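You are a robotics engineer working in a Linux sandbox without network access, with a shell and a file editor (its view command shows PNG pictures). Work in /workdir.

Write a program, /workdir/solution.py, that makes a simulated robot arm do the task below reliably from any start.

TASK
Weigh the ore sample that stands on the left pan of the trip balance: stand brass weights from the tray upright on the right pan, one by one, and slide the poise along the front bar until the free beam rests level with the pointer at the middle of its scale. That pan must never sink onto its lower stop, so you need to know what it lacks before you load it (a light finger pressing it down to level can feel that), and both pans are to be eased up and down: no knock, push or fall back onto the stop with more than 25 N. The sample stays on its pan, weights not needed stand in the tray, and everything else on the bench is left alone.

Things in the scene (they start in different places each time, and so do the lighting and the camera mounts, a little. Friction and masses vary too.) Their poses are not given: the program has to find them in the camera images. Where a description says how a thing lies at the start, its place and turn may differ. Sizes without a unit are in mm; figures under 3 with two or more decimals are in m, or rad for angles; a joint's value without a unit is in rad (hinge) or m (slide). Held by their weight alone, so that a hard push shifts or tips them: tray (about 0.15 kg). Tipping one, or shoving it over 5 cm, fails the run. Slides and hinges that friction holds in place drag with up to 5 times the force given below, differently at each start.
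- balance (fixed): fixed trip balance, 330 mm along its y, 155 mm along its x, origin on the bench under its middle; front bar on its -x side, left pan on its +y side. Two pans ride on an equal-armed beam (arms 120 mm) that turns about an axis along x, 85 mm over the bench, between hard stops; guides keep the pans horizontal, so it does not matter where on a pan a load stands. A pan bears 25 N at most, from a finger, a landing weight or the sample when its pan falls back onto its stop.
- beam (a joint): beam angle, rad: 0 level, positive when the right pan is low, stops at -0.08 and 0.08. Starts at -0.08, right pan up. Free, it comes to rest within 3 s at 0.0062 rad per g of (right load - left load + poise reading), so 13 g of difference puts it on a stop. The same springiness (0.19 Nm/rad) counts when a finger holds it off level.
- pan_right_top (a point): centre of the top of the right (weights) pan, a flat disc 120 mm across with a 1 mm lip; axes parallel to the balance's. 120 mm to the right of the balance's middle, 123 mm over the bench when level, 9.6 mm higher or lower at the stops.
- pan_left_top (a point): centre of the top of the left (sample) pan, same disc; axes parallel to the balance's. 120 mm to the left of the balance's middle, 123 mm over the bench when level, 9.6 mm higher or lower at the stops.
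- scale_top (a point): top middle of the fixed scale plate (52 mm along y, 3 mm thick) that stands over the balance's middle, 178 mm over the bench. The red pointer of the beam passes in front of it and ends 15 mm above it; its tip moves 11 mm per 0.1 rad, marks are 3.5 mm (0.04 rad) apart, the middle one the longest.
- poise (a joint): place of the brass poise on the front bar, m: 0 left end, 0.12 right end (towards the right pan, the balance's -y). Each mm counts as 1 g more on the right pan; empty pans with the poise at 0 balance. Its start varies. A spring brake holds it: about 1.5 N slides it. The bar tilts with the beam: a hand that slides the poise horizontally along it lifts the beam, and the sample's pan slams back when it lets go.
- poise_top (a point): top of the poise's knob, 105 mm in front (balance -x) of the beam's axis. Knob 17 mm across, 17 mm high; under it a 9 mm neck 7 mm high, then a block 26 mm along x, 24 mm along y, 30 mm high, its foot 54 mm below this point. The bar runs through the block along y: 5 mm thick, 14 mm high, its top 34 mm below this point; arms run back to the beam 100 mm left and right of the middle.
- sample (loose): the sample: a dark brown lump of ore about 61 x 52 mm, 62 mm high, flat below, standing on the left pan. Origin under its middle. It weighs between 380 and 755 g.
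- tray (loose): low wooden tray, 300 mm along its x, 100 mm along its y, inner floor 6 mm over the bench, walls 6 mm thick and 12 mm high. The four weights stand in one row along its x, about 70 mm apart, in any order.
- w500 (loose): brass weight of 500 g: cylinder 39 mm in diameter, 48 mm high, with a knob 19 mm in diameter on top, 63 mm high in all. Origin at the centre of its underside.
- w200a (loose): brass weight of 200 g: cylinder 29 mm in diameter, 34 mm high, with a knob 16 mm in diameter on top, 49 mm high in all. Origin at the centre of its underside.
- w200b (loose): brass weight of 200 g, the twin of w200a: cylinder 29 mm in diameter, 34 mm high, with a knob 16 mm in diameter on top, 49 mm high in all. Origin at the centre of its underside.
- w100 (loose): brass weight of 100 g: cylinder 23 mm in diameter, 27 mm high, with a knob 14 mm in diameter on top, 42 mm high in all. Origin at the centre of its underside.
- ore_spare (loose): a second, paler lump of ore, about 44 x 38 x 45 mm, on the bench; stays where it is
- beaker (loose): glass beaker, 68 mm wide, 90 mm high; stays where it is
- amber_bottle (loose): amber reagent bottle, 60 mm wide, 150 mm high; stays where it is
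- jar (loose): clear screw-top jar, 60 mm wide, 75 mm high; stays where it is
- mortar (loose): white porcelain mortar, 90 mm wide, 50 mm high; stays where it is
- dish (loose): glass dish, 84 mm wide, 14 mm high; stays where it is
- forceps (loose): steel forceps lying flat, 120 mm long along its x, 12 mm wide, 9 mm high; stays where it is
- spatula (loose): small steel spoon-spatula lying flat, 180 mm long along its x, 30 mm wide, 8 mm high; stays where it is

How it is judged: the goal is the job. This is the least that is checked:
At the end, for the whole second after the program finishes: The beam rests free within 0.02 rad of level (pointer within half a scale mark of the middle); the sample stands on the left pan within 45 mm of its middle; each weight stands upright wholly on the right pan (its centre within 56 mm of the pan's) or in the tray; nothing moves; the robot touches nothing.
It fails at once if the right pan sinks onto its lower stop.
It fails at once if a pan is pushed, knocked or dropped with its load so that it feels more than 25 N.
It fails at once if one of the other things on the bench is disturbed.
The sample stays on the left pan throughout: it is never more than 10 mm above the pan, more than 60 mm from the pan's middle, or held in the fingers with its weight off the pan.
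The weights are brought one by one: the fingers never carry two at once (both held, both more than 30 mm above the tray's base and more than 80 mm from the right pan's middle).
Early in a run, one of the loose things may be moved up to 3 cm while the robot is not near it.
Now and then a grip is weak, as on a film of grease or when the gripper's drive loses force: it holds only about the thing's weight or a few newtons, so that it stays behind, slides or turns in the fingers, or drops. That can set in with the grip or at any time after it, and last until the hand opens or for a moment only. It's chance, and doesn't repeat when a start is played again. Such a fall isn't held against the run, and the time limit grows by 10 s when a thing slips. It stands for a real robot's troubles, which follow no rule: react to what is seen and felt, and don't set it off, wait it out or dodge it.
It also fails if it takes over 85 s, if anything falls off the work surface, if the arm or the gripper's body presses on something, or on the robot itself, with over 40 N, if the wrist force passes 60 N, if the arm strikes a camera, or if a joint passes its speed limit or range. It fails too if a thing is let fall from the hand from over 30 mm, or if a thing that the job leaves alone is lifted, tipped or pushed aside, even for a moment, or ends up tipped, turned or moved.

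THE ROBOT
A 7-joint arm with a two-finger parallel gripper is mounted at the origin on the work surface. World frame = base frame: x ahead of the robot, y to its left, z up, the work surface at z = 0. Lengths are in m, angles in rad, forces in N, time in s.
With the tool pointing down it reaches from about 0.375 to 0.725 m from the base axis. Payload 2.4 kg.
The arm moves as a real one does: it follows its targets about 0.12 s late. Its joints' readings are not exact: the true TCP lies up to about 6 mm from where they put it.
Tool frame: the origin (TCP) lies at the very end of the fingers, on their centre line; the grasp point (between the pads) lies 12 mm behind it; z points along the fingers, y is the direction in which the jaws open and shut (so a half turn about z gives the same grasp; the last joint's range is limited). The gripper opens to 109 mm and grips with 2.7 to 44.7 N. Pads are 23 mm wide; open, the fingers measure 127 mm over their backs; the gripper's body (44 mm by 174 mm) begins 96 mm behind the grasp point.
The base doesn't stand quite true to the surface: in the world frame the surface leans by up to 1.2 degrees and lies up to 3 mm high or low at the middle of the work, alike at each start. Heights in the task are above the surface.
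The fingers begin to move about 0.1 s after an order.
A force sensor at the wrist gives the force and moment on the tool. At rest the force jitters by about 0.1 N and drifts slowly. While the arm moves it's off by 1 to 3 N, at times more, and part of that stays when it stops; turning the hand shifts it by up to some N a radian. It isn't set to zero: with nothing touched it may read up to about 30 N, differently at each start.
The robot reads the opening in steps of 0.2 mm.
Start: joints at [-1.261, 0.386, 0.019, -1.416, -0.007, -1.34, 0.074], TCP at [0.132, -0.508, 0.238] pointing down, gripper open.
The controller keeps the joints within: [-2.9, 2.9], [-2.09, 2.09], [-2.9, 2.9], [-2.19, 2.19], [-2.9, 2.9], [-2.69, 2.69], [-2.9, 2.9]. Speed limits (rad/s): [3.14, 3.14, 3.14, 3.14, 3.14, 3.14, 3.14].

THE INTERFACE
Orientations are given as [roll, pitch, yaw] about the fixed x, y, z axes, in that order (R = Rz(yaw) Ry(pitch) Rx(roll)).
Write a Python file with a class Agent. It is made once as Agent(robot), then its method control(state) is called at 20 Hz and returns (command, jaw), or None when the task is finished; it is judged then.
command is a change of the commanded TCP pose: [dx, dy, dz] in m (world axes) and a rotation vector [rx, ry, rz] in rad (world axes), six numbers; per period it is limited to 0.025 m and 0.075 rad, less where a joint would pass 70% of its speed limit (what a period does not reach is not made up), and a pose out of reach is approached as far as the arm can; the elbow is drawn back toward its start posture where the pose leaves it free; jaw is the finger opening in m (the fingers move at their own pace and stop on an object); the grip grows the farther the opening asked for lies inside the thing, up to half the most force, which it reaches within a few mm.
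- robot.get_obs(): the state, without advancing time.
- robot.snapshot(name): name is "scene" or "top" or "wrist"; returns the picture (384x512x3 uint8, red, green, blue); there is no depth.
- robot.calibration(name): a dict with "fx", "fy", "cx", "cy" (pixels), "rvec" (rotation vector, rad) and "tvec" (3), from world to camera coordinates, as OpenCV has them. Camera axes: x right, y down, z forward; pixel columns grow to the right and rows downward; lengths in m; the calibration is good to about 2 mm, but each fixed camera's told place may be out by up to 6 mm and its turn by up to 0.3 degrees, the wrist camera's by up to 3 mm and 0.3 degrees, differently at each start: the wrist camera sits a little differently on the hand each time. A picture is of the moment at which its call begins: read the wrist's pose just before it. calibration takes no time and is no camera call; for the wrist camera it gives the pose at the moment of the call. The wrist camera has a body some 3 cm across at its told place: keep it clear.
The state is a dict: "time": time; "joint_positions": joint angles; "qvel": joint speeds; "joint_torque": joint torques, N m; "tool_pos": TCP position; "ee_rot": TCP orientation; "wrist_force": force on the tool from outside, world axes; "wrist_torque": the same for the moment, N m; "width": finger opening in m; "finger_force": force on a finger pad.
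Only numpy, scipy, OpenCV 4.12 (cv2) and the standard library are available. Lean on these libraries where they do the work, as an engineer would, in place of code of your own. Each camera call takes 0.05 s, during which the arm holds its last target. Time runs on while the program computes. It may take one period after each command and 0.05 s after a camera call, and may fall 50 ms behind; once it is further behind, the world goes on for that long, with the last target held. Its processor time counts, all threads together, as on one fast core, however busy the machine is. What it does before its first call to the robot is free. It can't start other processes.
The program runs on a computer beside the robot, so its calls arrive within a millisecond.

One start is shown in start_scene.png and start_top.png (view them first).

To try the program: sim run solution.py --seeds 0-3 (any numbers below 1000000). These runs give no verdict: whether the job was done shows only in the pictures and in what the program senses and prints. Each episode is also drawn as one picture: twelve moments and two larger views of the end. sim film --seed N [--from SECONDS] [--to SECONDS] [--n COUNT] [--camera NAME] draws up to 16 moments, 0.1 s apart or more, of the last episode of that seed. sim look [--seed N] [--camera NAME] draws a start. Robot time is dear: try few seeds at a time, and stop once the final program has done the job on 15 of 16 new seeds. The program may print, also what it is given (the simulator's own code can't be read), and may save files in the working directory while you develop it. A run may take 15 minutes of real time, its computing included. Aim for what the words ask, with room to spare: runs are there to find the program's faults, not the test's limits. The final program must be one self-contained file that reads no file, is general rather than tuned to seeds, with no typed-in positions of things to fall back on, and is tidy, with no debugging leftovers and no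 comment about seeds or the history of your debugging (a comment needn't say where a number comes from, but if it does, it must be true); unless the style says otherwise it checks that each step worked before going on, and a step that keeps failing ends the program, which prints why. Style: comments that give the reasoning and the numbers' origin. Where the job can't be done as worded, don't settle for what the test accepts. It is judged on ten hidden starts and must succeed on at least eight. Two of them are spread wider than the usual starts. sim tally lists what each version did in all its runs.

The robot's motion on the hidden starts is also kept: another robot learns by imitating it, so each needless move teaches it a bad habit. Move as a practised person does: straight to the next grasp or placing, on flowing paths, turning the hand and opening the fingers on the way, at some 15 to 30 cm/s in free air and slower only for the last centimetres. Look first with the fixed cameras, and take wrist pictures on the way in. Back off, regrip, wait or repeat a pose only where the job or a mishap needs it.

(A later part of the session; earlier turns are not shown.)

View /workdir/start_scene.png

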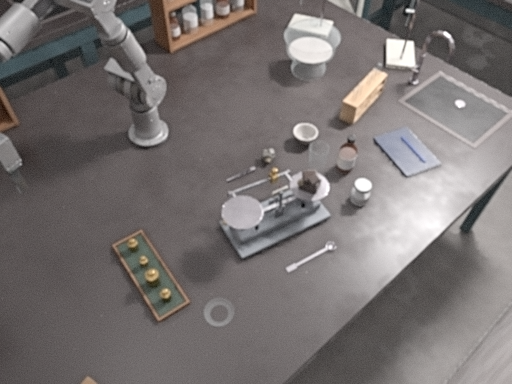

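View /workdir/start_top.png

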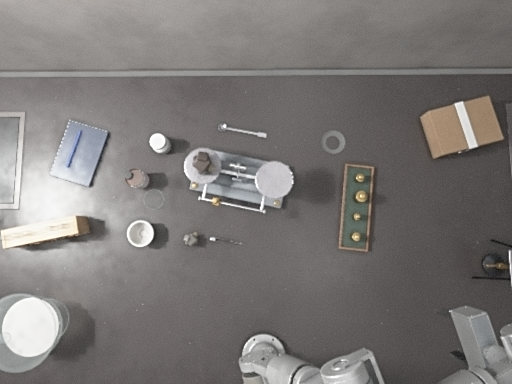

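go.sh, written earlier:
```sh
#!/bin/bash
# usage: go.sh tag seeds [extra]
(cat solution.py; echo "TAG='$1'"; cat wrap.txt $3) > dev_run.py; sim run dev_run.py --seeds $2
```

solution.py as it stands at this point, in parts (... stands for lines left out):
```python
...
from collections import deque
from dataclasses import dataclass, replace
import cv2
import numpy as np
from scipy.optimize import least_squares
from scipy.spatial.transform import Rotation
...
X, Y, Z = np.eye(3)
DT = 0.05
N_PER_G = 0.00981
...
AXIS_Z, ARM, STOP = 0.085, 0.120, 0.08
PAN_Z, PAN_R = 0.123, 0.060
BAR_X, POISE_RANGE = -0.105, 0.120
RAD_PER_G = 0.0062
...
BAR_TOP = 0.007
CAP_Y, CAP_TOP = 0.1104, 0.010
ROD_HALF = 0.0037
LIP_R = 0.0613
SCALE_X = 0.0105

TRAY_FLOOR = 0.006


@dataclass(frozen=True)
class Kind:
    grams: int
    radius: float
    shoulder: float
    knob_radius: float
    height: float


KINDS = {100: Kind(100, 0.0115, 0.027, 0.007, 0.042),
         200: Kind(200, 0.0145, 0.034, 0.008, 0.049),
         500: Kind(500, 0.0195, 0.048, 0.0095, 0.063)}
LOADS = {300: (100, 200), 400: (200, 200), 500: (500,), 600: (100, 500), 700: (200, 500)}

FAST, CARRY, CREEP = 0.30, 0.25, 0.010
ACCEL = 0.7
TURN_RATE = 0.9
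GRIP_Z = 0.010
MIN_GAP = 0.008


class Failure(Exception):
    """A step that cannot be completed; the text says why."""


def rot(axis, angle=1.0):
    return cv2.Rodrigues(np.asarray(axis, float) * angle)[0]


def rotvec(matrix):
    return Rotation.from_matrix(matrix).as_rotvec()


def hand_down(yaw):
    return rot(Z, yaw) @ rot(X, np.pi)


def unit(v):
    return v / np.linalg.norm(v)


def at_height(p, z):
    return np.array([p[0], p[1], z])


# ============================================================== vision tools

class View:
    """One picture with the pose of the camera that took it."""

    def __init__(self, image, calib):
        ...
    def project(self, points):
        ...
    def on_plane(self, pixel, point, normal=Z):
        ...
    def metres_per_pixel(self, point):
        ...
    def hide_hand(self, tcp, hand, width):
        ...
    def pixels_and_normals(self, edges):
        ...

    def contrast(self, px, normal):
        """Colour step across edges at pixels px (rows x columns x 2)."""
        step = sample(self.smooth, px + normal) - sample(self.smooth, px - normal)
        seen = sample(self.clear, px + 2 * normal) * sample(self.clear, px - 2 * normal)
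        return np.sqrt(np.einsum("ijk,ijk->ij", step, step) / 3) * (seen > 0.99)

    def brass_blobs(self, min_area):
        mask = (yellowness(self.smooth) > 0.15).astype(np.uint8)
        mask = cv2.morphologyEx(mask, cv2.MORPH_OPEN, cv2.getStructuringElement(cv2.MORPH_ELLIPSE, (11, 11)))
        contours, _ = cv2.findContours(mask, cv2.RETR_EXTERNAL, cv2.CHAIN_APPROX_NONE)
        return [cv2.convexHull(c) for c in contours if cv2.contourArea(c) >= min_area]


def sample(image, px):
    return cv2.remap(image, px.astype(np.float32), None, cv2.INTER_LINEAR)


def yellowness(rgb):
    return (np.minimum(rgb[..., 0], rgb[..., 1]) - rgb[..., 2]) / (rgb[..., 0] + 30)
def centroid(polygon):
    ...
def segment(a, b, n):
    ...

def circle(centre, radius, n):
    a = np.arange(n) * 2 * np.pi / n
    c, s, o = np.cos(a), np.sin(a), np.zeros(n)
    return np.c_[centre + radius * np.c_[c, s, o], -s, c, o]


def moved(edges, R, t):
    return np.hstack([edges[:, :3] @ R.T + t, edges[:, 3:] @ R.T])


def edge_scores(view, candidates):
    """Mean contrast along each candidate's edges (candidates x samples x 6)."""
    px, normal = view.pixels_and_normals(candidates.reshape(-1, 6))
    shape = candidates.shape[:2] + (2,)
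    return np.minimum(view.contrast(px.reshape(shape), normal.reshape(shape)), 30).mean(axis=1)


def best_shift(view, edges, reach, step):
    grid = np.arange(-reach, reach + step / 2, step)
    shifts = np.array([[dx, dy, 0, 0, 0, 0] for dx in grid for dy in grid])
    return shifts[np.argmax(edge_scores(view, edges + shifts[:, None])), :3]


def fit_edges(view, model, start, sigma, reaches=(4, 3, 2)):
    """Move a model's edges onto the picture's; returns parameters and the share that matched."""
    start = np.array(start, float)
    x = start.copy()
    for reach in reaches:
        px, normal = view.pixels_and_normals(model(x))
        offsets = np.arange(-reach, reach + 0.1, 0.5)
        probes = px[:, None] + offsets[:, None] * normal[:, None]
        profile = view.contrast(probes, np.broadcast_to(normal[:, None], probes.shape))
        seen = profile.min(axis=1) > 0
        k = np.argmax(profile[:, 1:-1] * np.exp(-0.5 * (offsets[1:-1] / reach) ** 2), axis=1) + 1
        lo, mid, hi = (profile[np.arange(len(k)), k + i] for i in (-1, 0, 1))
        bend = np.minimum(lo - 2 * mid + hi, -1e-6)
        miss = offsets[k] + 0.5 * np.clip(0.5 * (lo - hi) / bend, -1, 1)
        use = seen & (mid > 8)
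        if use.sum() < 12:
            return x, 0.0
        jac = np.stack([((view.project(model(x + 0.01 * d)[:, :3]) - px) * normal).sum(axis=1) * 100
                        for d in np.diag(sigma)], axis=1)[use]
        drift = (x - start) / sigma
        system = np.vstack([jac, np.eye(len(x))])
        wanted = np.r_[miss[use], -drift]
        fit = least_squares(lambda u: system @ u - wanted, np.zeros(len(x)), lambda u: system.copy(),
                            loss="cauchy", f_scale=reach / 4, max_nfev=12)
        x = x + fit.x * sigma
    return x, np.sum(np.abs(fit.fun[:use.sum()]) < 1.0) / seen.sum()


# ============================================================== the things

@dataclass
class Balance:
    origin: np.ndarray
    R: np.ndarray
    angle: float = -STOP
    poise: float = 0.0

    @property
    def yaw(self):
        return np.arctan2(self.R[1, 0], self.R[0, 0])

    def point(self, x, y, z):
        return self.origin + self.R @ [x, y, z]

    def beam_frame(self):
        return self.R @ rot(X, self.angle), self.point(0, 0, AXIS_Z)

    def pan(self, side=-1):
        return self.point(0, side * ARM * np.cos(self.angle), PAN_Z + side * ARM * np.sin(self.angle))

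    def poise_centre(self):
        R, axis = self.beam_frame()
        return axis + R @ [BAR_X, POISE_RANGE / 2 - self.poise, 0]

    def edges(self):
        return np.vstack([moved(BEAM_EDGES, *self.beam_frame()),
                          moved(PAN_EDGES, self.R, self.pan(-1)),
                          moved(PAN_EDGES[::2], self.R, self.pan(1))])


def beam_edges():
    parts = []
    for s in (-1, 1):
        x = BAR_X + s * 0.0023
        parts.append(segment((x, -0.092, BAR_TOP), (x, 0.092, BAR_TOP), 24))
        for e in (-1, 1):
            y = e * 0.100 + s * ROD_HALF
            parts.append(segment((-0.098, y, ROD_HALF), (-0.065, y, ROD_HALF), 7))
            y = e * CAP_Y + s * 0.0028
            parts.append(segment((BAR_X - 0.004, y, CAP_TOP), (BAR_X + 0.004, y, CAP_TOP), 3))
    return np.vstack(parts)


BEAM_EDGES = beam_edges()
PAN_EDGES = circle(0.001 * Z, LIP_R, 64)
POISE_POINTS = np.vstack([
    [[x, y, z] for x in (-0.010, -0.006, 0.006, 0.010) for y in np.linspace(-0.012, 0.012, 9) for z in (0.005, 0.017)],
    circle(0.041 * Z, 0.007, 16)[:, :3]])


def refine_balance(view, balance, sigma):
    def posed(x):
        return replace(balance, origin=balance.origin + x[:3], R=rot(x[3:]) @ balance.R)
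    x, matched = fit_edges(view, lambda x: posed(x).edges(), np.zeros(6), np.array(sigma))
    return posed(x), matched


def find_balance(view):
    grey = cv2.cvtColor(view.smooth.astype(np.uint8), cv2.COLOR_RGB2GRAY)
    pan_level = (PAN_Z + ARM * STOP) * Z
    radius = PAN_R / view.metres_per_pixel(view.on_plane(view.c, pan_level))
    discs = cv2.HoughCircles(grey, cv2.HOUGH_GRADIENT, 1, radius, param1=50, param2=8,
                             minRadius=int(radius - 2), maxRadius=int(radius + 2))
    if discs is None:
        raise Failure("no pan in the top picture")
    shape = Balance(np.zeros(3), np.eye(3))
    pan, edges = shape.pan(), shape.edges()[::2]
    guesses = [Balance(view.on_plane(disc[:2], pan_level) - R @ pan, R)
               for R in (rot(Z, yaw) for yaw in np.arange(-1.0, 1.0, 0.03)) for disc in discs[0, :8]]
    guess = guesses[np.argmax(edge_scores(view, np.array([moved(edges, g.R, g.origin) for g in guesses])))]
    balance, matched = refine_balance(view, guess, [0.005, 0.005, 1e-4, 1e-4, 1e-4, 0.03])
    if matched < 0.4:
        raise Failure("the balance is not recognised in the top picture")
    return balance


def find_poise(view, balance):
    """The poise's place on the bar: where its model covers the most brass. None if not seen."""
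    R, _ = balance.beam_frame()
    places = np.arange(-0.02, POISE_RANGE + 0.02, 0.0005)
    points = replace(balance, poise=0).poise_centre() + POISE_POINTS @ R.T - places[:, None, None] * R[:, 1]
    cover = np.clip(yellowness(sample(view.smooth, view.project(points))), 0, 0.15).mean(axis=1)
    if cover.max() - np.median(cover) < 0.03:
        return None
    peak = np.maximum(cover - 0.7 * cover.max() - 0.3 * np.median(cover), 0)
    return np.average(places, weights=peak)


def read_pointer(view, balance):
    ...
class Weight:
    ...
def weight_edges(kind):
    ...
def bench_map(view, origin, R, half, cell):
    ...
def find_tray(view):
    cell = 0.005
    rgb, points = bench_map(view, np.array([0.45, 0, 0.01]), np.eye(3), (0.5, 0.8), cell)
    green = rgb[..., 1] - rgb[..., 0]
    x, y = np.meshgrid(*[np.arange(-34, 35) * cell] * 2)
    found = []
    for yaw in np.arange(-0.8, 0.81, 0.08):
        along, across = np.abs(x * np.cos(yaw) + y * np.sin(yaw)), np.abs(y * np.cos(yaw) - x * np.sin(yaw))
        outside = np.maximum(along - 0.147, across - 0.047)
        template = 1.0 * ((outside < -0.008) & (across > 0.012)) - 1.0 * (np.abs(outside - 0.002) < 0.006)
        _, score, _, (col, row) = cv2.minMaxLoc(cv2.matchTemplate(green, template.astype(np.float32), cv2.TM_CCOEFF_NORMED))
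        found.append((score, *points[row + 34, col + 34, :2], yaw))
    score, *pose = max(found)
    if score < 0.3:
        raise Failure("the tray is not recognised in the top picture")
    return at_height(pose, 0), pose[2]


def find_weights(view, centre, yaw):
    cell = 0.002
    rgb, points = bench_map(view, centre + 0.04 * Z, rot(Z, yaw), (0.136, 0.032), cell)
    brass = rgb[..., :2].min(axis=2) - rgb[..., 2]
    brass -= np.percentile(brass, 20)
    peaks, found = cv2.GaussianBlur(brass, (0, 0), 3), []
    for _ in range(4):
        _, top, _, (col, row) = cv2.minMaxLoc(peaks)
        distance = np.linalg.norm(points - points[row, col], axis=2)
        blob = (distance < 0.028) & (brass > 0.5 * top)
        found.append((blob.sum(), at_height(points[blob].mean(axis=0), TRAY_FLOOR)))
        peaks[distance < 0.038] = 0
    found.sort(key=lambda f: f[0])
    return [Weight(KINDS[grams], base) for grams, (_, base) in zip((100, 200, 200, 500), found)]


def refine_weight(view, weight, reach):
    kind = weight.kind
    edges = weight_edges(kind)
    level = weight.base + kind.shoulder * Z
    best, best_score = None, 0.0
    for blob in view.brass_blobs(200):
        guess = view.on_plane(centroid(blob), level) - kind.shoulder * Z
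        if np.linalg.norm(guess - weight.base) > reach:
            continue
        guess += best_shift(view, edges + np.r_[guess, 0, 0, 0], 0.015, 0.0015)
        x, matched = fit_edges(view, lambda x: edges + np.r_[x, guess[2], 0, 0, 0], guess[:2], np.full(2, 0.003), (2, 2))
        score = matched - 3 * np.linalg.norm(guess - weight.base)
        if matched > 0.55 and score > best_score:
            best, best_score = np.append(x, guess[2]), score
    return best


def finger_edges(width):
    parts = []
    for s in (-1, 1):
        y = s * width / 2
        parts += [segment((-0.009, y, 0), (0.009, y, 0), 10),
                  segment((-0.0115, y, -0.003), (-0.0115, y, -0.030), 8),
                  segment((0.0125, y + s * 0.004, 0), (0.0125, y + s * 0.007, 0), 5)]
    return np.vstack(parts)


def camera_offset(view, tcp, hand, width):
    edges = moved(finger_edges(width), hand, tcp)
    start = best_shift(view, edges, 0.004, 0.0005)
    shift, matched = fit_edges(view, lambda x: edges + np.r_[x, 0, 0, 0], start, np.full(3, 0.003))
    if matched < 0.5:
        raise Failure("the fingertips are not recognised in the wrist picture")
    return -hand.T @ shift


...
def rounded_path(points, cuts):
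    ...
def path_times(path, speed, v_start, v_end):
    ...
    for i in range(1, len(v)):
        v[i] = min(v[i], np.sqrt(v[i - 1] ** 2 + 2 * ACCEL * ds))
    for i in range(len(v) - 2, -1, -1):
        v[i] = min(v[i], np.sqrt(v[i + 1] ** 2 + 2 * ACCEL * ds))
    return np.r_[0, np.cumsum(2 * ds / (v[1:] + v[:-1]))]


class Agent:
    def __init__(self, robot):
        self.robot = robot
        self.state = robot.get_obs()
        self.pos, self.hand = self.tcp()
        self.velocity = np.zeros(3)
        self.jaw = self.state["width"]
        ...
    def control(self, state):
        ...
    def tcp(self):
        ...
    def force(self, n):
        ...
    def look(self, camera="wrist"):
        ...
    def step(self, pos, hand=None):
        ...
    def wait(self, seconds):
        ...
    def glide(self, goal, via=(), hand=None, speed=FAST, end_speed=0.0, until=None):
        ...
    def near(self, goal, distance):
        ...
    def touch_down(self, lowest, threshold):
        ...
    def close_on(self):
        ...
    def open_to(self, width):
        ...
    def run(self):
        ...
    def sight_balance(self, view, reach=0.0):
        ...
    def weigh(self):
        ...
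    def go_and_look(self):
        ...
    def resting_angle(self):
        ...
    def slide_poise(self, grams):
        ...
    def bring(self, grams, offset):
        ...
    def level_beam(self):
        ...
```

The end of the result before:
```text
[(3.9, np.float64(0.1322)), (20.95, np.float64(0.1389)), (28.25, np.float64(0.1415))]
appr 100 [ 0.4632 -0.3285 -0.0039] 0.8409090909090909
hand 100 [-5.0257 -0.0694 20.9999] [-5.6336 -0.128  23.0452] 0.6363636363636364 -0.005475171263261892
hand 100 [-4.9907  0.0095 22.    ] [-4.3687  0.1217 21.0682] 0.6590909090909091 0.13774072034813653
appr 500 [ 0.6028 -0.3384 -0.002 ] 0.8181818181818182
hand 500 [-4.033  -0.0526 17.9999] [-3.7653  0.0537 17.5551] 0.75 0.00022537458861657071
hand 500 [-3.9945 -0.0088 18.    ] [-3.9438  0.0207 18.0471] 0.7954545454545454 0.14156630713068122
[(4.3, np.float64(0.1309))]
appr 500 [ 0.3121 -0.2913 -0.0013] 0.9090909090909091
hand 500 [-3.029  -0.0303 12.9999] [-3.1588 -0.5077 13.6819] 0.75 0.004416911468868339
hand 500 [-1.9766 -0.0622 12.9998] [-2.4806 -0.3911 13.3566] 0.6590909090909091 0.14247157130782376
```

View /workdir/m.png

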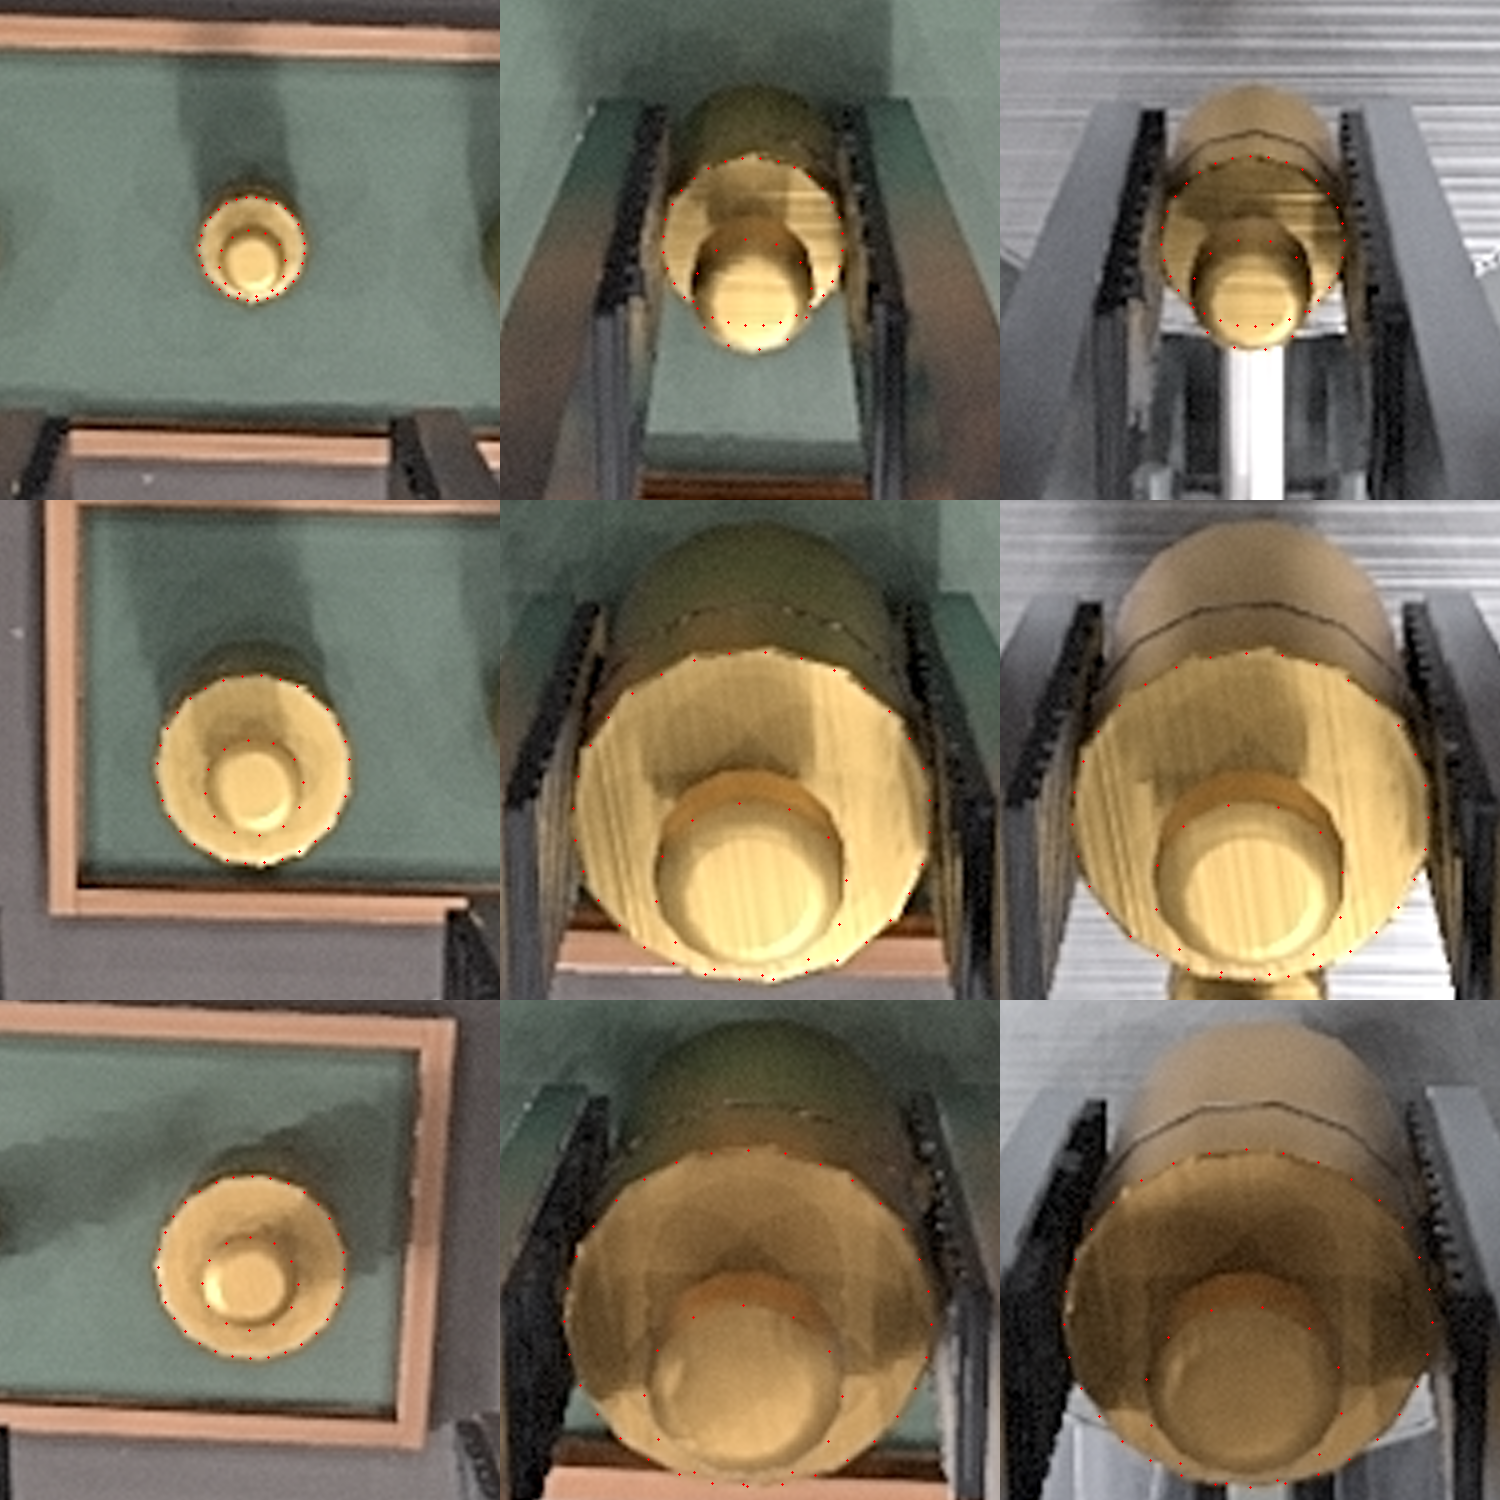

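```bash
cd /workdir; cp solution.py v1.py; python3 - <<'E'
s=open('v1.py').read()

s=s.replace('''def hand_down(yaw):
    return rot(Z, yaw) @ rot(X, np.pi)
''','''def hand_frame(yaw, pitch=0.0):
    """Fingers down; pitch leans the wrist towards the camera's side."""
    return rot(Z, yaw) @ rot(Y, pitch) @ rot(X, np.pi)
''')
s=s.replace("GRIP_Z = 0.010","GRIP_Z = 0.012\nJAW_PLAY = 0.018\nPOISE_JAW = 0.046\nLEVEL = 0.008\nLEAN = np.radians(30)")
s=s.replace("FAST, CARRY, CREEP = 0.30, 0.25, 0.010","FAST, CARRY, NEAR, CREEP = 0.30, 0.25, 0.18, 0.012")

a=s.index("    def brass_blobs"); b=s.index("def sample(")
s=s[:a]+'''    def brass_blobs(self, ignore=None):
        mask = (yellowness(self.smooth) > 0.15).astype(np.uint8)
        if ignore is not None:
            mask[ignore > 0] = 0
        mask = cv2.morphologyEx(mask, cv2.MORPH_OPEN, cv2.getStructuringElement(cv2.MORPH_ELLIPSE, (9, 9)))
        contours, _ = cv2.findContours(mask, cv2.RETR_EXTERNAL, cv2.CHAIN_APPROX_SIMPLE)
        return [c for c in contours if cv2.contourArea(c) > 150]


'''+s[b:]
s=s.replace('''def moved(edges, R, t):
''','''def shifted(edges, t):
    return edges + np.concatenate([t, np.zeros_like(t)], axis=-1)[..., None, :]


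def moved(edges, R, t):
''')
a=s.index("def best_shift"); b=s.index("def fit_edges")
s=s[:a]+'''def best_shift(view, edges, reach, step):
    grid = np.arange(-reach, reach + step / 2, step)
    shifts = np.array([[dx, dy, 0] for dx in grid for dy in grid])
    return shifts[np.argmax(edge_scores(view, shifted(edges, shifts)))]


'''+s[b:]
a=s.index("def refine_balance"); b=s.index("def find_balance")
s=s[:a]+'''def refine(view, thing, sigma, reach=0.0, step=0.0015):
    def posed(x):
        return replace(thing, origin=thing.origin + x[:3], R=rot(x[3:]) @ thing.R)

    start = np.zeros(6)
    if reach:
        start[:3] = best_shift(view, thing.edges()[::2], reach, step)
    x, matched = fit_edges(view, lambda x: posed(x).edges(), start, np.array(sigma))
    if matched < 0.4:
        raise Failure(f"the {type(thing).__name__.lower()} is not recognised in the picture")
    return posed(x)


'''+s[b:]
a=s.index("    balance, matched = refine_balance(view, guess, [0.005"); b=s.index("def find_poise")
s=s[:a]+"    return refine(view, guess, FLAT_ON_BENCH)\n\n\n"+s[b:]
s=s.replace("# ============================================================== the things\n","""# ============================================================== the things

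FLAT_ON_BENCH = (0.005, 0.005, 1e-4, 1e-4, 1e-4, 0.03)
NEARLY_KNOWN = (0.003, 0.003, 0.004, 0.006, 0.006, 0.015)

""")
s=s.replace('''@dataclass
class Weight:
    kind: Kind
    base: np.ndarray


def weight_edges(kind):
    return np.vstack([circle(kind.shoulder * Z, kind.radius, 32), circle(kind.height * Z, kind.knob_radius, 12)])
''','''@dataclass
class Tray:
    origin: np.ndarray
    R: np.ndarray

    def edges(self):
        return moved(RIM_EDGES, self.R, self.origin)

    def holds(self, p):
        return np.all(np.abs(self.R.T @ (p - self.origin))[:2] < (0.147, 0.047))


RIM_EDGES = np.vstack([segment((-0.14, y, 0.012), (0.14, y, 0.012), 16) for y in (-0.05, -0.044, 0.044, 0.05)]
                      + [segment((x, -0.04, 0.012), (x, 0.04, 0.012), 8) for x in (-0.15, -0.144, 0.144, 0.15)])


@dataclass(eq=False)
class Weight:
    kind: Kind
    base: np.ndarray
    heading: float = None

    @property
    def axis(self):
        return Z if self.heading is None else rot(Z, self.heading) @ X

    @property
    def centre(self):
        return self.base + self.axis * self.kind.shoulder / 2

    def paint(self, view, mask, grow=0.0):
        kind = self.kind
        R = np.eye(3) if self.heading is None else rot(Z, self.heading) @ rot(Y, np.pi / 2)
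        for radius, heights in (kind.radius, (0, kind.shoulder)), (kind.knob_radius, (kind.shoulder, kind.height)):
            rings = np.vstack([circle(h * Z, radius + grow, 16)[:, :3] for h in heights])
            hull = cv2.convexHull(np.round(16 * view.project(self.base + rings @ R.T)).astype(np.int32))
            cv2.fillConvexPoly(mask, hull, 1, shift=4)
        return mask


def weight_edges(kind):
    return np.vstack([circle(kind.shoulder * Z, kind.radius - 0.0005, 32),
                      circle(kind.height * Z, kind.knob_radius - 0.0005, 12)])
''')
s=s.replace("    return at_height(pose, 0), pose[2]\n","    return refine(view, Tray(at_height(pose, 0), rot(Z, pose[2])), FLAT_ON_BENCH)\n")
s=s.replace("def find_weights(view, centre, yaw):","def find_weights(view, tray):").replace("centre + 0.04 * Z, rot(Z, yaw), (0.136","tray.origin + 0.04 * Z, tray.R, (0.136")
a=s.index("def refine_weight"); b=s.index("def finger_edges")
s=s[:a]+'''def fit_standing(view, kind, blob, floor):
    edges = weight_edges(kind)
    guess = at_height(view.on_plane(centroid(blob), (floor + kind.shoulder) * Z), floor)
    guess += best_shift(view, shifted(edges[::2], guess), 0.012, 0.0012)
    x, matched = fit_edges(view, lambda x: shifted(edges, at_height(x, floor)), guess[:2], np.full(2, 0.003), (2, 2))
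    return at_height(x, floor), matched


def blob_width(view, blob, level):
    mask = cv2.fillPoly(np.zeros(view.clear.shape, np.uint8), [blob], 1)
    x, y, w, h = cv2.boundingRect(blob)
    inside = cv2.distanceTransform(np.pad(mask[y:y + h, x:x + w], 1), cv2.DIST_L2, cv2.DIST_MASK_PRECISE)
    return 2 * inside.max() * view.metres_per_pixel(view.on_plane(centroid(blob), level * Z))


def fit_loose(view, kind, blob, floor):
    """A weight standing or lying on a floor, whichever outline covers the blob best, and the overlap."""
    seen = cv2.fillPoly(np.zeros(view.clear.shape, np.uint8), [blob], 1)

    def attempt(heading):
        weight = Weight(kind, np.zeros(3), heading)
        level = (floor + (kind.shoulder / 2 if heading is None else kind.radius)) * Z
        target = view.on_plane(centroid(blob), level)
        weight.base = target - weight.centre
        drawn = weight.paint(view, np.zeros_like(seen))
        weight.base += target - view.on_plane(centroid(drawn), level)
        drawn = weight.paint(view, np.zeros_like(seen))
        return weight, np.count_nonzero(drawn & seen) / np.count_nonzero(drawn | seen)

    rough, _ = max(map(attempt, np.radians(np.arange(0, 360, 20))), key=lambda f: f[1])
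    return max(map(attempt, [None, *(rough.heading + np.radians(np.arange(-12, 13, 3)))]), key=lambda f: f[1])


'''+s[b:]
s=s.replace("lambda x: edges + np.r_[x, 0, 0, 0], start","lambda x: shifted(edges, x), start")

a=s.index("class Agent:")
s=s[:a]+'''HAND_POINTS = np.array([[x, y, -0.108] for x in (-0.022, 0.022) for y in np.linspace(-0.087, 0.087, 9)]
                       + [[0.068 + x, y, -0.16] for x in (-0.02, 0.02) for y in (-0.02, 0.02)])


def clearance(tcp, hand, opening, obstacles):
    fingers = [[x, s * (opening / 2 + y), z] for x in (-0.0125, 0, 0.0125) for s in (-1, 1)
               for y, z in ((0, 0), (0.01, 0), (0.01, -0.04), (0.04, -0.085))]
    points = tcp + np.vstack([fingers, HAND_POINTS]) @ hand.T
    tops, radii = np.array([o[0] for o in obstacles]), np.array([o[1] for o in obstacles])
    apart = points[:, None] - tops
    return np.maximum(np.linalg.norm(apart[..., :2], axis=2) - radii, apart[..., 2]).min()


class Agent:
    def __init__(self, robot):
        self.robot = robot
        self.state = robot.get_obs()
        self.pos, self.hand = self.tcp()
        self.turn = np.array([self.state["ee_rot"][2], 0.0])
        self.speed = 0.0
        self.jaw = self.state["width"]
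        self.history = deque(maxlen=40)
        self.lens_offset = np.zeros(3)
        self.on_pan = []
        self.job = self.run()

    def control(self, state):
        self.state = state
        self.history.append(state)
        try:
            return next(self.job), self.jaw
        except StopIteration:
            return None
        except Failure as why:
            print(f"Stopped at {state['time']:.1f} s: {why}.")
            return None

    # ---- senses

    def tcp(self):
        return np.array(self.state["tool_pos"]), Rotation.from_euler("xyz", self.state["ee_rot"]).as_matrix()

    def mean(self, key, n):
        return np.mean([state[key] for state in list(self.history)[-n:]], axis=0)

    def look(self, camera="wrist"):
        self.state = self.robot.get_obs()
        calib = self.robot.calibration(camera)
        view = View(self.robot.snapshot(camera), calib)
        if camera == "wrist":
            tcp, hand = self.tcp()
            view.eye += hand @ self.lens_offset
            view.hide_hand(tcp, hand, self.state["width"])
        return view

    # ---- moves

    def step(self, pos, turn=None):
        if turn is not None:
            self.turn = turn
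        hand = hand_frame(*self.turn)
        command = np.r_[pos - self.pos, rotvec(hand @ self.hand.T)]
        self.speed = np.linalg.norm(pos - self.pos) / DT
        self.pos, self.hand = np.array(pos), hand
        return command

    def wait(self, seconds):
        for _ in range(round(seconds / DT)):
            yield self.step(self.pos)

    def glide(self, goal, via=(), turn=None, speed=FAST, end_speed=0.0, until=None, turn_above=0.0):
        path = rounded_path([self.pos] + [p for p, _ in via] + [goal], [c for _, c in via])
        times = path_times(path, speed, self.speed, end_speed)
        start = self.turn
        change = np.zeros(2) if turn is None else turn - start
        t_from = times[np.argmax(path[:, 2] >= turn_above)]
        span = 0.75 * (times[-1] - t_from) + 1e-6
        stretch = max(1.0, 1.5 * np.linalg.norm(change) / TURN_RATE / span)
        times = np.where(times > t_from, t_from + (times - t_from) * stretch, times)
        n = int(np.ceil(times[-1] / DT))
        for t in np.arange(1, n + 1) * times[-1] / n:
            u = np.clip((t - t_from) / (span * stretch), 0, 1)
            yield self.step(np.array([np.interp(t, times, c) for c in path.T]), start + change * u * u * (3 - 2 * u))
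            if until is not None and until():
                return True
        return False

    def near(self, goal, distance):
        return lambda: np.linalg.norm(self.pos - goal) < distance

    def rise(self, z):
        return at_height(self.pos, max(z, self.pos[2] + 0.001)), 0.03

    def touch_down(self, lowest, threshold):
        """Creep down until something bears the hand up; returns the free-hanging force, None if nothing."""
        free = [state["wrist_force"][2] for state in list(self.history)[-3:]]
        while self.pos[2] > lowest:
            yield self.step(self.pos - CREEP * DT * Z)
            level = np.median(free[-12:])
            if self.state["wrist_force"][2] - level > threshold:
                yield from self.wait(0.15)
                if self.mean("wrist_force", 3)[2] - level > threshold:
                    return level
            free.append(self.state["wrist_force"][2])
        return None

    def close_fingers(self):
        self.jaw = 0.0
        yield from self.wait(0.2)
        for _ in range(20):
            before = self.state["width"]
            yield self.step(self.pos)
            if before - self.state["width"] < 0.0003:
                break
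        return self.state["width"]

    def open_fingers(self, width):
        self.jaw = width
        for _ in range(20):
            yield self.step(self.pos)
            if self.state["width"] > width - 0.008:
                return
        raise Failure("the fingers do not open")

    # ---- the job

    @property
    def work_turn(self):
        return np.array([self.balance.yaw - np.pi / 2, 0.0])

    @property
    def clear_z(self):
        return self.pan_z + max([0.04] + [w.kind.height + 0.02 for w in self.on_pan])

    def run(self):
        self.survey()
        self.lack = yield from self.weigh()
        sample_mass = self.lack + 1000 * self.balance.poise
        load = int(np.clip((sample_mass - 10) // 100 * 100, min(LOADS), max(LOADS)))
        print(f"The sample feels like {sample_mass:.0f} g; loading {load} g.")
        yield from self.make_room(load)
        offsets = (0.026, -0.026) if len(LOADS[load]) == 2 else (0.0,)
        for grams, offset in zip(LOADS[load], offsets):
            yield from self.bring(grams, offset)
        angle = yield from self.level_beam()
        print(f"Level within {abs(angle):.3f} rad: {load} g + poise {1000 * self.balance.poise:.1f} g.")

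    def survey(self):
        top = self.look("top")
        self.first_views = {"top": top, "scene": self.look("scene")}
        view = self.look()
        view.clear[:] = 1
        self.lens_offset = camera_offset(view, *self.tcp(), self.state["width"])
        self.balance = find_balance(top)
        self.sight_poise(top)
        self.tray = find_tray(top)
        self.weights = find_weights(top, self.tray)

    def sight_poise(self, view):
        place = find_poise(view, self.balance)
        if place is None:
            raise Failure("the poise is not seen on its bar")
        self.balance.poise = place

    def weigh(self):
        self.jaw = 0.0
        pan = self.balance.pan()
        yield from self.glide(pan + 0.02 * Z, [(pan + 0.10 * Z, 0.08)], self.work_turn, until=self.near(pan, 0.065))
        self.balance = refine(self.look(), self.balance, NEARLY_KNOWN, reach=0.021)
        pan = self.balance.pan()
        yield from self.glide(pan + 0.007 * Z, [(pan + 0.025 * Z, 0.015)], speed=0.12, end_speed=CREEP)
        free = yield from self.touch_down(pan[2] - 0.009, 1.3)
        if free is None:
            raise Failure("the right pan is not felt where it was seen")
        self.pan_z = self.mean("tool_pos", 4)[2] + 0.0003
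        self.lens_offset[2] -= self.pan_z - pan[2]
        self.balance.origin[2] += self.pan_z - pan[2]

        yield from self.glide(at_height(self.pos, self.pan_z - ARM * STOP), speed=0.02)
        yield from self.wait(0.65)
        spring = (STOP - (self.pan_z - self.mean("tool_pos", 4)[2]) / ARM) / RAD_PER_G
        by_pads = 2 * self.mean("finger_force", 4) / N_PER_G + spring
        by_wrist = (self.mean("wrist_force", 10)[2] - free) / N_PER_G + spring
        print("DBG touch-seen %.1f pads %.1f wrist %.1f spring %.1f" % (1e3 * (self.pan_z - pan[2]), by_pads, by_wrist, spring))
        yield from self.glide(at_height(self.pos, self.pan_z - 0.002), speed=0.02, end_speed=CREEP)
        yield from self.glide(at_height(self.pos, self.pan_z + 0.004), speed=CREEP, end_speed=CREEP)
        return by_pads if abs(by_pads - by_wrist) < 40 else by_wrist - 25

    # ---- the poise

    def come_over_poise(self):
        self.jaw = POISE_JAW if not self.on_pan else max(self.jaw, POISE_JAW)
        grip = self.balance.poise_centre()
        high = max(self.clear_z, grip[2] + 0.125)
        yield from self.glide(grip, [self.rise(high), (at_height(grip, high), 0.04)], self.work_turn,
                              until=self.near(grip, 0.095), turn_above=self.turn_z)
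        view = self.look()
        self.balance = refine(view, self.balance, NEARLY_KNOWN, reach=0.003)
        self.sight_poise(view)

    @property
    def turn_z(self):
        return self.clear_z - 0.02 if self.pos[2] < self.clear_z - 0.03 else 0.0

    def slide_poise(self, grams):
        balance = self.balance
        shift = np.clip(balance.poise + grams / 1000, 0.0, POISE_RANGE) - balance.poise
        along = -balance.beam_frame()[0][:, 1] * np.sign(shift)
        grip = balance.poise_centre() + 0.001 * Z
        self.jaw = POISE_JAW
        yield from self.glide(grip, [(grip + 0.06 * Z, 0.03)], self.work_turn, NEAR)
        yield from self.wait(0.2)
        free = self.mean("wrist_force", 3)
        yield from self.close_fingers()

        start, slack = self.tcp()[0], (self.pos - self.tcp()[0]) @ along
        speed = done = 0.0
        for _ in range(120):
            before, done = done, (self.tcp()[0] - start) @ along
            force = self.mean("wrist_force", 2) - free
            left = abs(shift) - done
            if left < 2.5 * (done - before) + 0.0001 or self.state["width"] < 0.022 or abs(force @ along) > 14:
                break
            speed = min(np.clip(2.2 * left, 0.008, 0.07), speed + 0.015)
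            side = force - along * (force @ along)
            yield self.step(self.pos + along * speed * DT + 4e-5 * (side - np.clip(side, -1.0, 1.0)))
        wound = (self.pos - self.tcp()[0]) @ along - slack - 2.5 * (done - before)
        for _ in range(3):
            yield self.step(self.pos - along * wound / 3)
        yield from self.open_fingers(POISE_JAW)
        print("DBG slide want %.1f from %.1f wound %.1f" % (shift * 1e3, balance.poise * 1e3, wound * 1e3))

    def book_slide(self, view):
        before = self.balance.poise
        self.sight_poise(view)
        self.lack -= 1000 * (self.balance.poise - before)
        print("DBG slid %.1f" % (1000 * (self.balance.poise - before)))

    def make_room(self, load):
        if self.lack - load > -1:
            return
        yield from self.come_over_poise()
        for _ in range(4):
            yield from self.slide_poise(self.lack - load - 0.5)
            yield from self.glide(self.pos + 0.08 * Z, end_speed=NEAR)
            view = self.look()
            self.balance = refine(view, self.balance, NEARLY_KNOWN)
            self.book_slide(view)
            if self.lack - load > -4:
                return
        raise Failure("the poise does not slide back")

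    def read_beam(self):
        spot = self.balance.point(BAR_X, 0.005, 0.195)
        self.jaw = max(self.jaw, POISE_JAW)
        via = self.rise(self.clear_z if self.pos[2] > 0.11 else 0.165)
        yield from self.glide(spot, [via], self.work_turn, turn_above=self.turn_z if self.pos[2] > 0.11 else 0)
        angles = []
        for _ in range(30):
            yield from self.wait(0.15)
            view = self.look()
            angle = read_pointer(view, self.balance)
            if angle is None:
                continue
            self.balance = refine(view, replace(self.balance, angle=max(angle, -STOP)), NEARLY_KNOWN)
            angles.append(read_pointer(view, self.balance) or angle)
            if len(angles) >= 4 and np.ptp(angles[-4:]) < 0.003:
                self.book_slide(view)
                print("DBG angles", np.round(angles, 4), "lack", self.lack)
                return np.mean(angles[-2:])
        raise Failure("the pointer cannot be read at rest")

    def level_beam(self):
        if self.lack > 16:
            yield from self.come_over_poise()
            yield from self.slide_poise(self.lack - 0.5)
        for _ in range(6):
            angle = yield from self.read_beam()
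            if abs(angle) < LEVEL:
                return angle
            self.lack = -angle / RAD_PER_G if angle > -0.074 else max(self.lack, 17)
            room = POISE_RANGE - self.balance.poise if self.lack > 0 else self.balance.poise
            if room < 0.001:
                if abs(angle) < 0.016:
                    return angle
                raise Failure("the poise is at the end of its bar and the beam is not level")
            yield from self.slide_poise(self.lack)
        raise Failure("the beam does not come level")

    # ---- the weights

    def bring(self, grams, offset):
        weight = min((w for w in self.weights if w.kind.grams == grams),
                     key=lambda w: np.linalg.norm(w.base - self.balance.pan()))
        yield from self.come_over_weight(weight)
        for _ in range(4):
            yield from self.grasp(weight)
            placed = yield from self.carry(weight, offset)
            if not placed:
                placed = yield from self.find_again(weight)
            if placed:
                self.weights.remove(weight)
                self.on_pan.append(weight)
                self.lack -= grams
                return
        raise Failure(f"the {grams} g weight keeps slipping")

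    def come_over_weight(self, weight):
        self.jaw = 2 * weight.kind.radius + JAW_PLAY
        grip = weight.base + GRIP_Z * Z
        high = self.clear_z
        yield from self.glide(grip, [self.rise(high), (at_height(grip, high), 0.06)], self.plan_grasp(weight)[1],
                              until=self.near(grip, 0.125), turn_above=self.turn_z)
        view = self.look()
        old = self.tray
        guess = Tray(at_height(old.origin, old.origin[2]), old.R)
        self.tray = tray = refine(view, guess, (0.004, 0.004, 0.006, 0.005, 0.008, 0.03), reach=0.042, step=0.003)
        for w in self.weights:
            w.base = tray.origin + tray.R @ old.R.T @ (w.base - old.origin)
        blobs = view.brass_blobs()
        for w in self.weights:
            if np.linalg.norm(w.base - weight.base) > 0.1:
                continue
            level = w.base + w.kind.shoulder * Z
            miss, blob = min(((np.linalg.norm(view.on_plane(centroid(b), level) - level), b) for b in blobs),
                             key=lambda f: f[0], default=(1.0, None))
            base, matched = fit_standing(view, w.kind, blob, w.base[2]) if miss < 0.045 else (None, 0)
            print("DBG weight", w.kind.grams, round(miss, 4), round(matched, 2), round(1e3 * blob_width(view, blob, level[2]), 1), base)
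            if matched > 0.5:
                w.base = base
            elif w is weight:
                raise Failure(f"the {w.kind.grams} g weight is not seen in the tray")

    def plan_grasp(self, weight):
        kind, balance = weight.kind, self.balance
        obstacles = [(w.base + w.kind.height * Z, w.kind.radius) for w in self.weights + self.on_pan if w is not weight]
        obstacles += [(balance.point(BAR_X, y, 0.11), 0.015) for y in np.arange(-0.11, 0.12, 0.02)]
        if weight.base[2] < 0.08:
            obstacles += [(balance.pan() + 0.002 * Z, LIP_R)]
        if weight.heading is None:
            grip = weight.base + GRIP_Z * Z
            turns = [self.work_turn + [d, 0] for d in np.radians(np.arange(-60, 121, 10))]
        else:
            floor = weight.base[2] - kind.radius
            grip = at_height(weight.base + weight.axis * max(0.015, 0.4 * kind.shoulder),
                             floor + (0.013 if self.tray.holds(weight.centre) else 0.010))
            turns = [np.array([weight.heading + k * np.pi, LEAN * (-1) ** k]) for k in range(-3, 2)]
        bearing = np.arctan2(grip[1], grip[0])
        options = [(clearance(grip, hand_frame(*t), 2 * kind.radius + JAW_PLAY, obstacles), t)
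                   for t in turns if abs(t[0] - bearing) < 2.5]
        room, turn = max(options, key=lambda o: (min(o[0], 0.008), -abs(o[1][0] - self.work_turn[0])))
        if room < 0:
            raise Failure(f"there is no room for the hand at the {kind.grams} g weight")
        return grip, turn

    def grasp(self, weight):
        grip, turn = self.plan_grasp(weight)
        diameter = 2 * weight.kind.radius
        self.jaw = diameter + JAW_PLAY
        yield from self.glide(grip, [(grip + 0.085 * Z, 0.02)], turn, NEAR)
        yield from self.wait(0.1)
        for _ in range(3):
            width = yield from self.close_fingers()
            if abs(width - diameter) > 0.003:
                raise Failure(f"the fingers closed on {1000 * width:.0f} mm, not on the {weight.kind.grams} g weight")
            if self.state["finger_force"] > 12:
                return
            yield from self.open_fingers(diameter + JAW_PLAY)
        raise Failure("the grip stays weak")

    def seen_in_hand(self, kind, base, shifts):
        view = self.look()
        view.clear[:] = 1
        tcp, hand = self.tcp()
        bases = base + shifts
        scores = edge_scores(view, moved(shifted(weight_edges(kind), bases * [1, -1, -1]).reshape(-1, 6),
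                                         hand @ rot(X, np.pi), tcp).reshape(len(bases), -1, 6))
        return shifts[np.argmax(scores)], scores.max()

    def carry(self, weight, offset):
        kind, start = weight.kind, self.pos
        hold = self.tcp()[0][2] - weight.base[2]
        in_hand = hold * Z
        shift, score = self.seen_in_hand(kind, in_hand, np.array([[x, 0, z] for x in np.arange(-0.005, 0.0051, 0.0005)
                                                                  for z in np.arange(-0.004, 0.0041, 0.001)]))
        in_hand = in_hand + shift
        print("DBG hold", hold, shift, score)
        spot = at_height(self.balance.pan() + self.balance.R @ [0, offset, 0], self.pan_z + hold)
        high = spot[2] + 0.03
        room = np.linalg.norm((start - self.balance.pan())[:2]) - PAN_R - kind.radius
        slides = np.arange(-0.002, 0.04, 0.0005)[:, None] * Z

        def lost():
            return self.state["width"] < MIN_GAP

        if (yield from self.glide(spot + 0.006 * Z, [(at_height(start, high), np.clip(room, 0.02, 0.08)), (at_height(spot, high), 0.02)],
                                  self.work_turn, CARRY, CREEP, lost, start[2] + 0.06)):
            return False
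        print("DBG slid in hand", self.seen_in_hand(kind, in_hand, slides))
        if (yield from self.touch_down(spot[2] - 0.010, 1.1)) is None:
            raise Failure("no touch")
        print("DBG touch", self.tcp()[0][2] - spot[2])
        yield from self.open_fingers(2 * kind.radius + JAW_PLAY)
        weight.base = at_height(spot, self.pan_z)
        return True

    def find_again(self, weight):
        yield from self.glide(at_height(self.pos, 0.25))
        for _ in range(5):
            self.look(), self.look("top"), self.look("scene")
            yield from self.wait(0.4)
        raise Failure("lost")
'''
open('solution.py','w').write(s)
E
time ./go.sh b 1-6
```

```text
seed 1: ran (33.97 s, 0.12 s of it while the program computed)
  peaks (forces smoothed over 0.04 s; joint_speed as a share of its limit): {'wrist_N': 6.2, 'joint_speed': 0.35}
  printed:
    DBG touch-seen 3.6 pads 524.2 wrist 579.7 spring 2.6
    The sample feels like 604 g; loading 500 g.
    DBG weight 100 0.0036 0.8 24.0 [ 0.38296725 -0.29238728  0.0115527 ]
    DBG weight 500 0.0013 0.86 38.8 [ 0.31198589 -0.29324536  0.01186771]
    DBG hold 0.01385109241753597 [-0.0015  0.      0.002 ] 22.81476
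    DBG slid in hand (array([0.    , 0.    , 0.0035]), np.float32(18.307869))
    DBG touch 0.003957336703322711
    DBG slide want 54.2 from 49.8 wound -0.1
    DBG slid 53.0
    DBG angles [0.0791 0.0801 0.0801 0.0804] lack 1.7351334822196804
    DBG slide want -12.9 from 102.8 wound -0.3
    DBG slid -13.0
    DBG angles [0.0809 0.0813 0.0807 0.0796] lack 0.0679471356106589
    DBG slide want -12.9 from 89.8 wound -0.4
    DBG slid -12.8
    DBG angles [0.0313 0.0276 0.0256 0.0246 0.0225 0.0216 0.0218] lack -0.10052185409480607
    DBG slide want -3.5 from 77.0 wound 1.9
    DBG slid -4.7
    DBG angles [-0.0027 -0.0052 -0.0053 -0.0057] lack 1.1724438069075842
    Level within 0.005 rad: 500 g + poise 72.3 g.
    d/r_b_0113.pkl lens [ 0.7  1.3 -1.8]
seed 2: ran (28.02 s, 0.07 s of it while the program computed)
  peaks (forces smoothed over 0.04 s; joint_speed as a share of its limit): {'wrist_N': 7.48, 'joint_speed': 0.3}
  printed:
    DBG touch-seen 3.9 pads 448.7 wrist 463.7 spring 1.3
    The sample feels like 456 g; loading 400 g.
    DBG weight 200 0.0027 0.8 31.5 [ 0.35810526 -0.32196018  0.00494792]
    DBG weight 200 0.0033 0.77 32.5 [ 0.29226588 -0.3207905   0.00487109]
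    DBG weight 500 0.0013 0.9 36.4 [ 0.43594405 -0.31505103  0.00503724]
    DBG hold 0.013755258892563191 [-0.002  0.    -0.004] 27.580965
    DBG slid in hand (array([-0.    , -0.    , -0.0005]), np.float32(24.91123))
    DBG touch -0.007865594723834857
    DBG weight 200 0.0071 0.82 30.7 [ 0.29467503 -0.32296763  0.01244976]
    DBG hold 0.013699626538264884 [-0.0015  0.     -0.001 ] 27.81126
    DBG slid in hand (array([0.    , 0.    , 0.0015]), np.float32(24.867628))
    DBG touch -0.001150121987269298
    DBG slide want 48.2 from 8.3 wound 0.8
    DBG slid 47.6
    DBG angles [-0.0153 -0.0109 -0.0063 -0.0034 -0.0038 -0.0014 -0.002 ] lack 1.0949213330575702
    Level within 0.002 rad: 400 g + poise 56.0 g.
    d/r_b_0028.pkl lens [ 0.4 -1.2 -3.2]
seed 3: ran (15.2 s, 0.1 s of it while the program computed)
  peaks (forces smoothed over 0.04 s; joint_speed as a share of its limit): {'wrist_N': 6.66, 'joint_speed': 0.28}
  printed:
    DBG touch-seen 3.3 pads 501.1 wrist 511.4 spring 1.2
    The sample feels like 521 g; loading 500 g.
    DBG weight 200 0.0036 0.84 30.2 [ 0.50742728 -0.37282916  0.0103804 ]
    DBG weight 500 0.0026 0.84 40.0 [ 0.57873254 -0.35906973  0.01027825]
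    DBG hold 0.01361497510490791 [-0.0015  0.      0.003 ] 26.981396
    DBG slid in hand (array([-0.   , -0.   , -0.001]), np.float32(23.44519))
    DBG touch 0.0006271889588228274
    DBG slid 1.9
    DBG angles [-0.0075 -0.0049 -0.0051 -0.0047] lack -0.8350513327970877
    Level within 0.005 rad: 500 g + poise 21.5 g.
    d/r_b_0352.pkl lens [-0.4 -0.8 -1.2]
seed 4: ran (13.77 s, 0.07 s of it while the program computed)
  peaks (forces smoothed over 0.04 s; joint_speed as a share of its limit): {'wrist_N': 6.3, 'joint_speed': 0.31}
  printed:
    DBG touch-seen 3.0 pads 600.0 wrist 599.1 spring 3.0
    The sample feels like 622 g; loading 600 g.
    DBG weight 100 0.0048 0.8 23.8 [ 0.43996063 -0.28700095  0.0118593 ]
    DBG weight 200 0.0053 0.73 29.6 [ 0.50667432 -0.29331764  0.01120771]
    DBG hold 0.013646838641891808 [-0.0025  0.      0.004 ] 23.383667
    Stopped at 12.5 s: lost.
    d/r_b_0874.pkl lens [-1.  -0.7 -4.5]
seed 5: ran (30.6 s, 0.05 s of it while the program computed)
  peaks (forces smoothed over 0.04 s; joint_speed as a share of its limit): {'wrist_N': 6.79, 'joint_speed': 0.29}
  printed:
    DBG touch-seen 3.2 pads 641.8 wrist 662.5 spring 2.8
    The sample feels like 650 g; loading 600 g.
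    DBG weight 100 0.0039 0.77 24.6 [ 0.4557586  -0.19338818  0.00908487]
    DBG weight 500 0.0057 0.87 39.3 [ 0.52287921 -0.18427461  0.00844226]
    DBG hold 0.01375958616691323 [-0.003  0.     0.004] 19.020607
    DBG slid in hand (array([0.    , 0.    , 0.0015]), np.float32(21.65953))
    DBG touch -0.0009613487017926525
    DBG weight 200 0.0036 0.8 29.2 [ 0.59933598 -0.17949463  0.00783691]
    DBG weight 500 0.0013 0.8 39.6 [ 0.52287718 -0.18379047  0.00851118]
    DBG hold 0.013676008991806115 [-0.002  0.     0.004] 25.491217
    DBG slid in hand (array([0., 0., 0.]), np.float32(21.865221))
    DBG touch 0.0007247677893912619
    DBG slide want 41.3 from 7.3 wound 0.5
    DBG slid 40.9
    DBG angles [-0.0064 -0.0011  0.0027  0.005   0.0073  0.0077  0.0094  0.0096] lack 0.9114094855453487
    DBG slide want -1.5 from 48.1 wound 3.2
    DBG slid -2.8
    DBG angles [-0.0058 -0.0061 -0.007  -0.008 ] lack 1.286128249608132
    Level within 0.008 rad: 600 g + poise 45.3 g.
    d/r_b_0175.pkl lens [-3.7 -1.5 -3.6]
seed 6: ran (14.2 s)
  peaks (forces smoothed over 0.04 s; joint_speed as a share of its limit): {'wrist_N': 5.93, 'joint_speed': 0.29}
  printed:
    DBG touch-seen 2.8 pads 562.3 wrist 571.9 spring 2.4
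    The sample feels like 603 g; loading 500 g.
    DBG weight 100 0.0086 0.72 24.4 [ 0.54435768 -0.19200961  0.00783494]
    DBG weight 500 0.0062 0.82 39.1 [ 0.47226641 -0.2032356   0.00796232]
    DBG hold 0.013722844525968766 [-0.001  0.    -0.001] 23.63366
    Stopped at 12.9 s: lost.
    d/r_b_0395.pkl lens [-1.5 -1.6  0.4]
seed 1 drawn, picture: /workdir/pics/film_11_1.png
seed 2 drawn, picture: /workdir/pics/film_11_2.png
seed 3 drawn, picture: /workdir/pics/film_11_3.png
seed 4 drawn, picture: /workdir/pics/film_11_4.png
seed 5 drawn, picture: /workdir/pics/film_11_5.png
seed 6 drawn, picture: /workdir/pics/film_11_6.png
6 run

real	4m38.351s
user	0m0.094s
sys	0m0.032s
```

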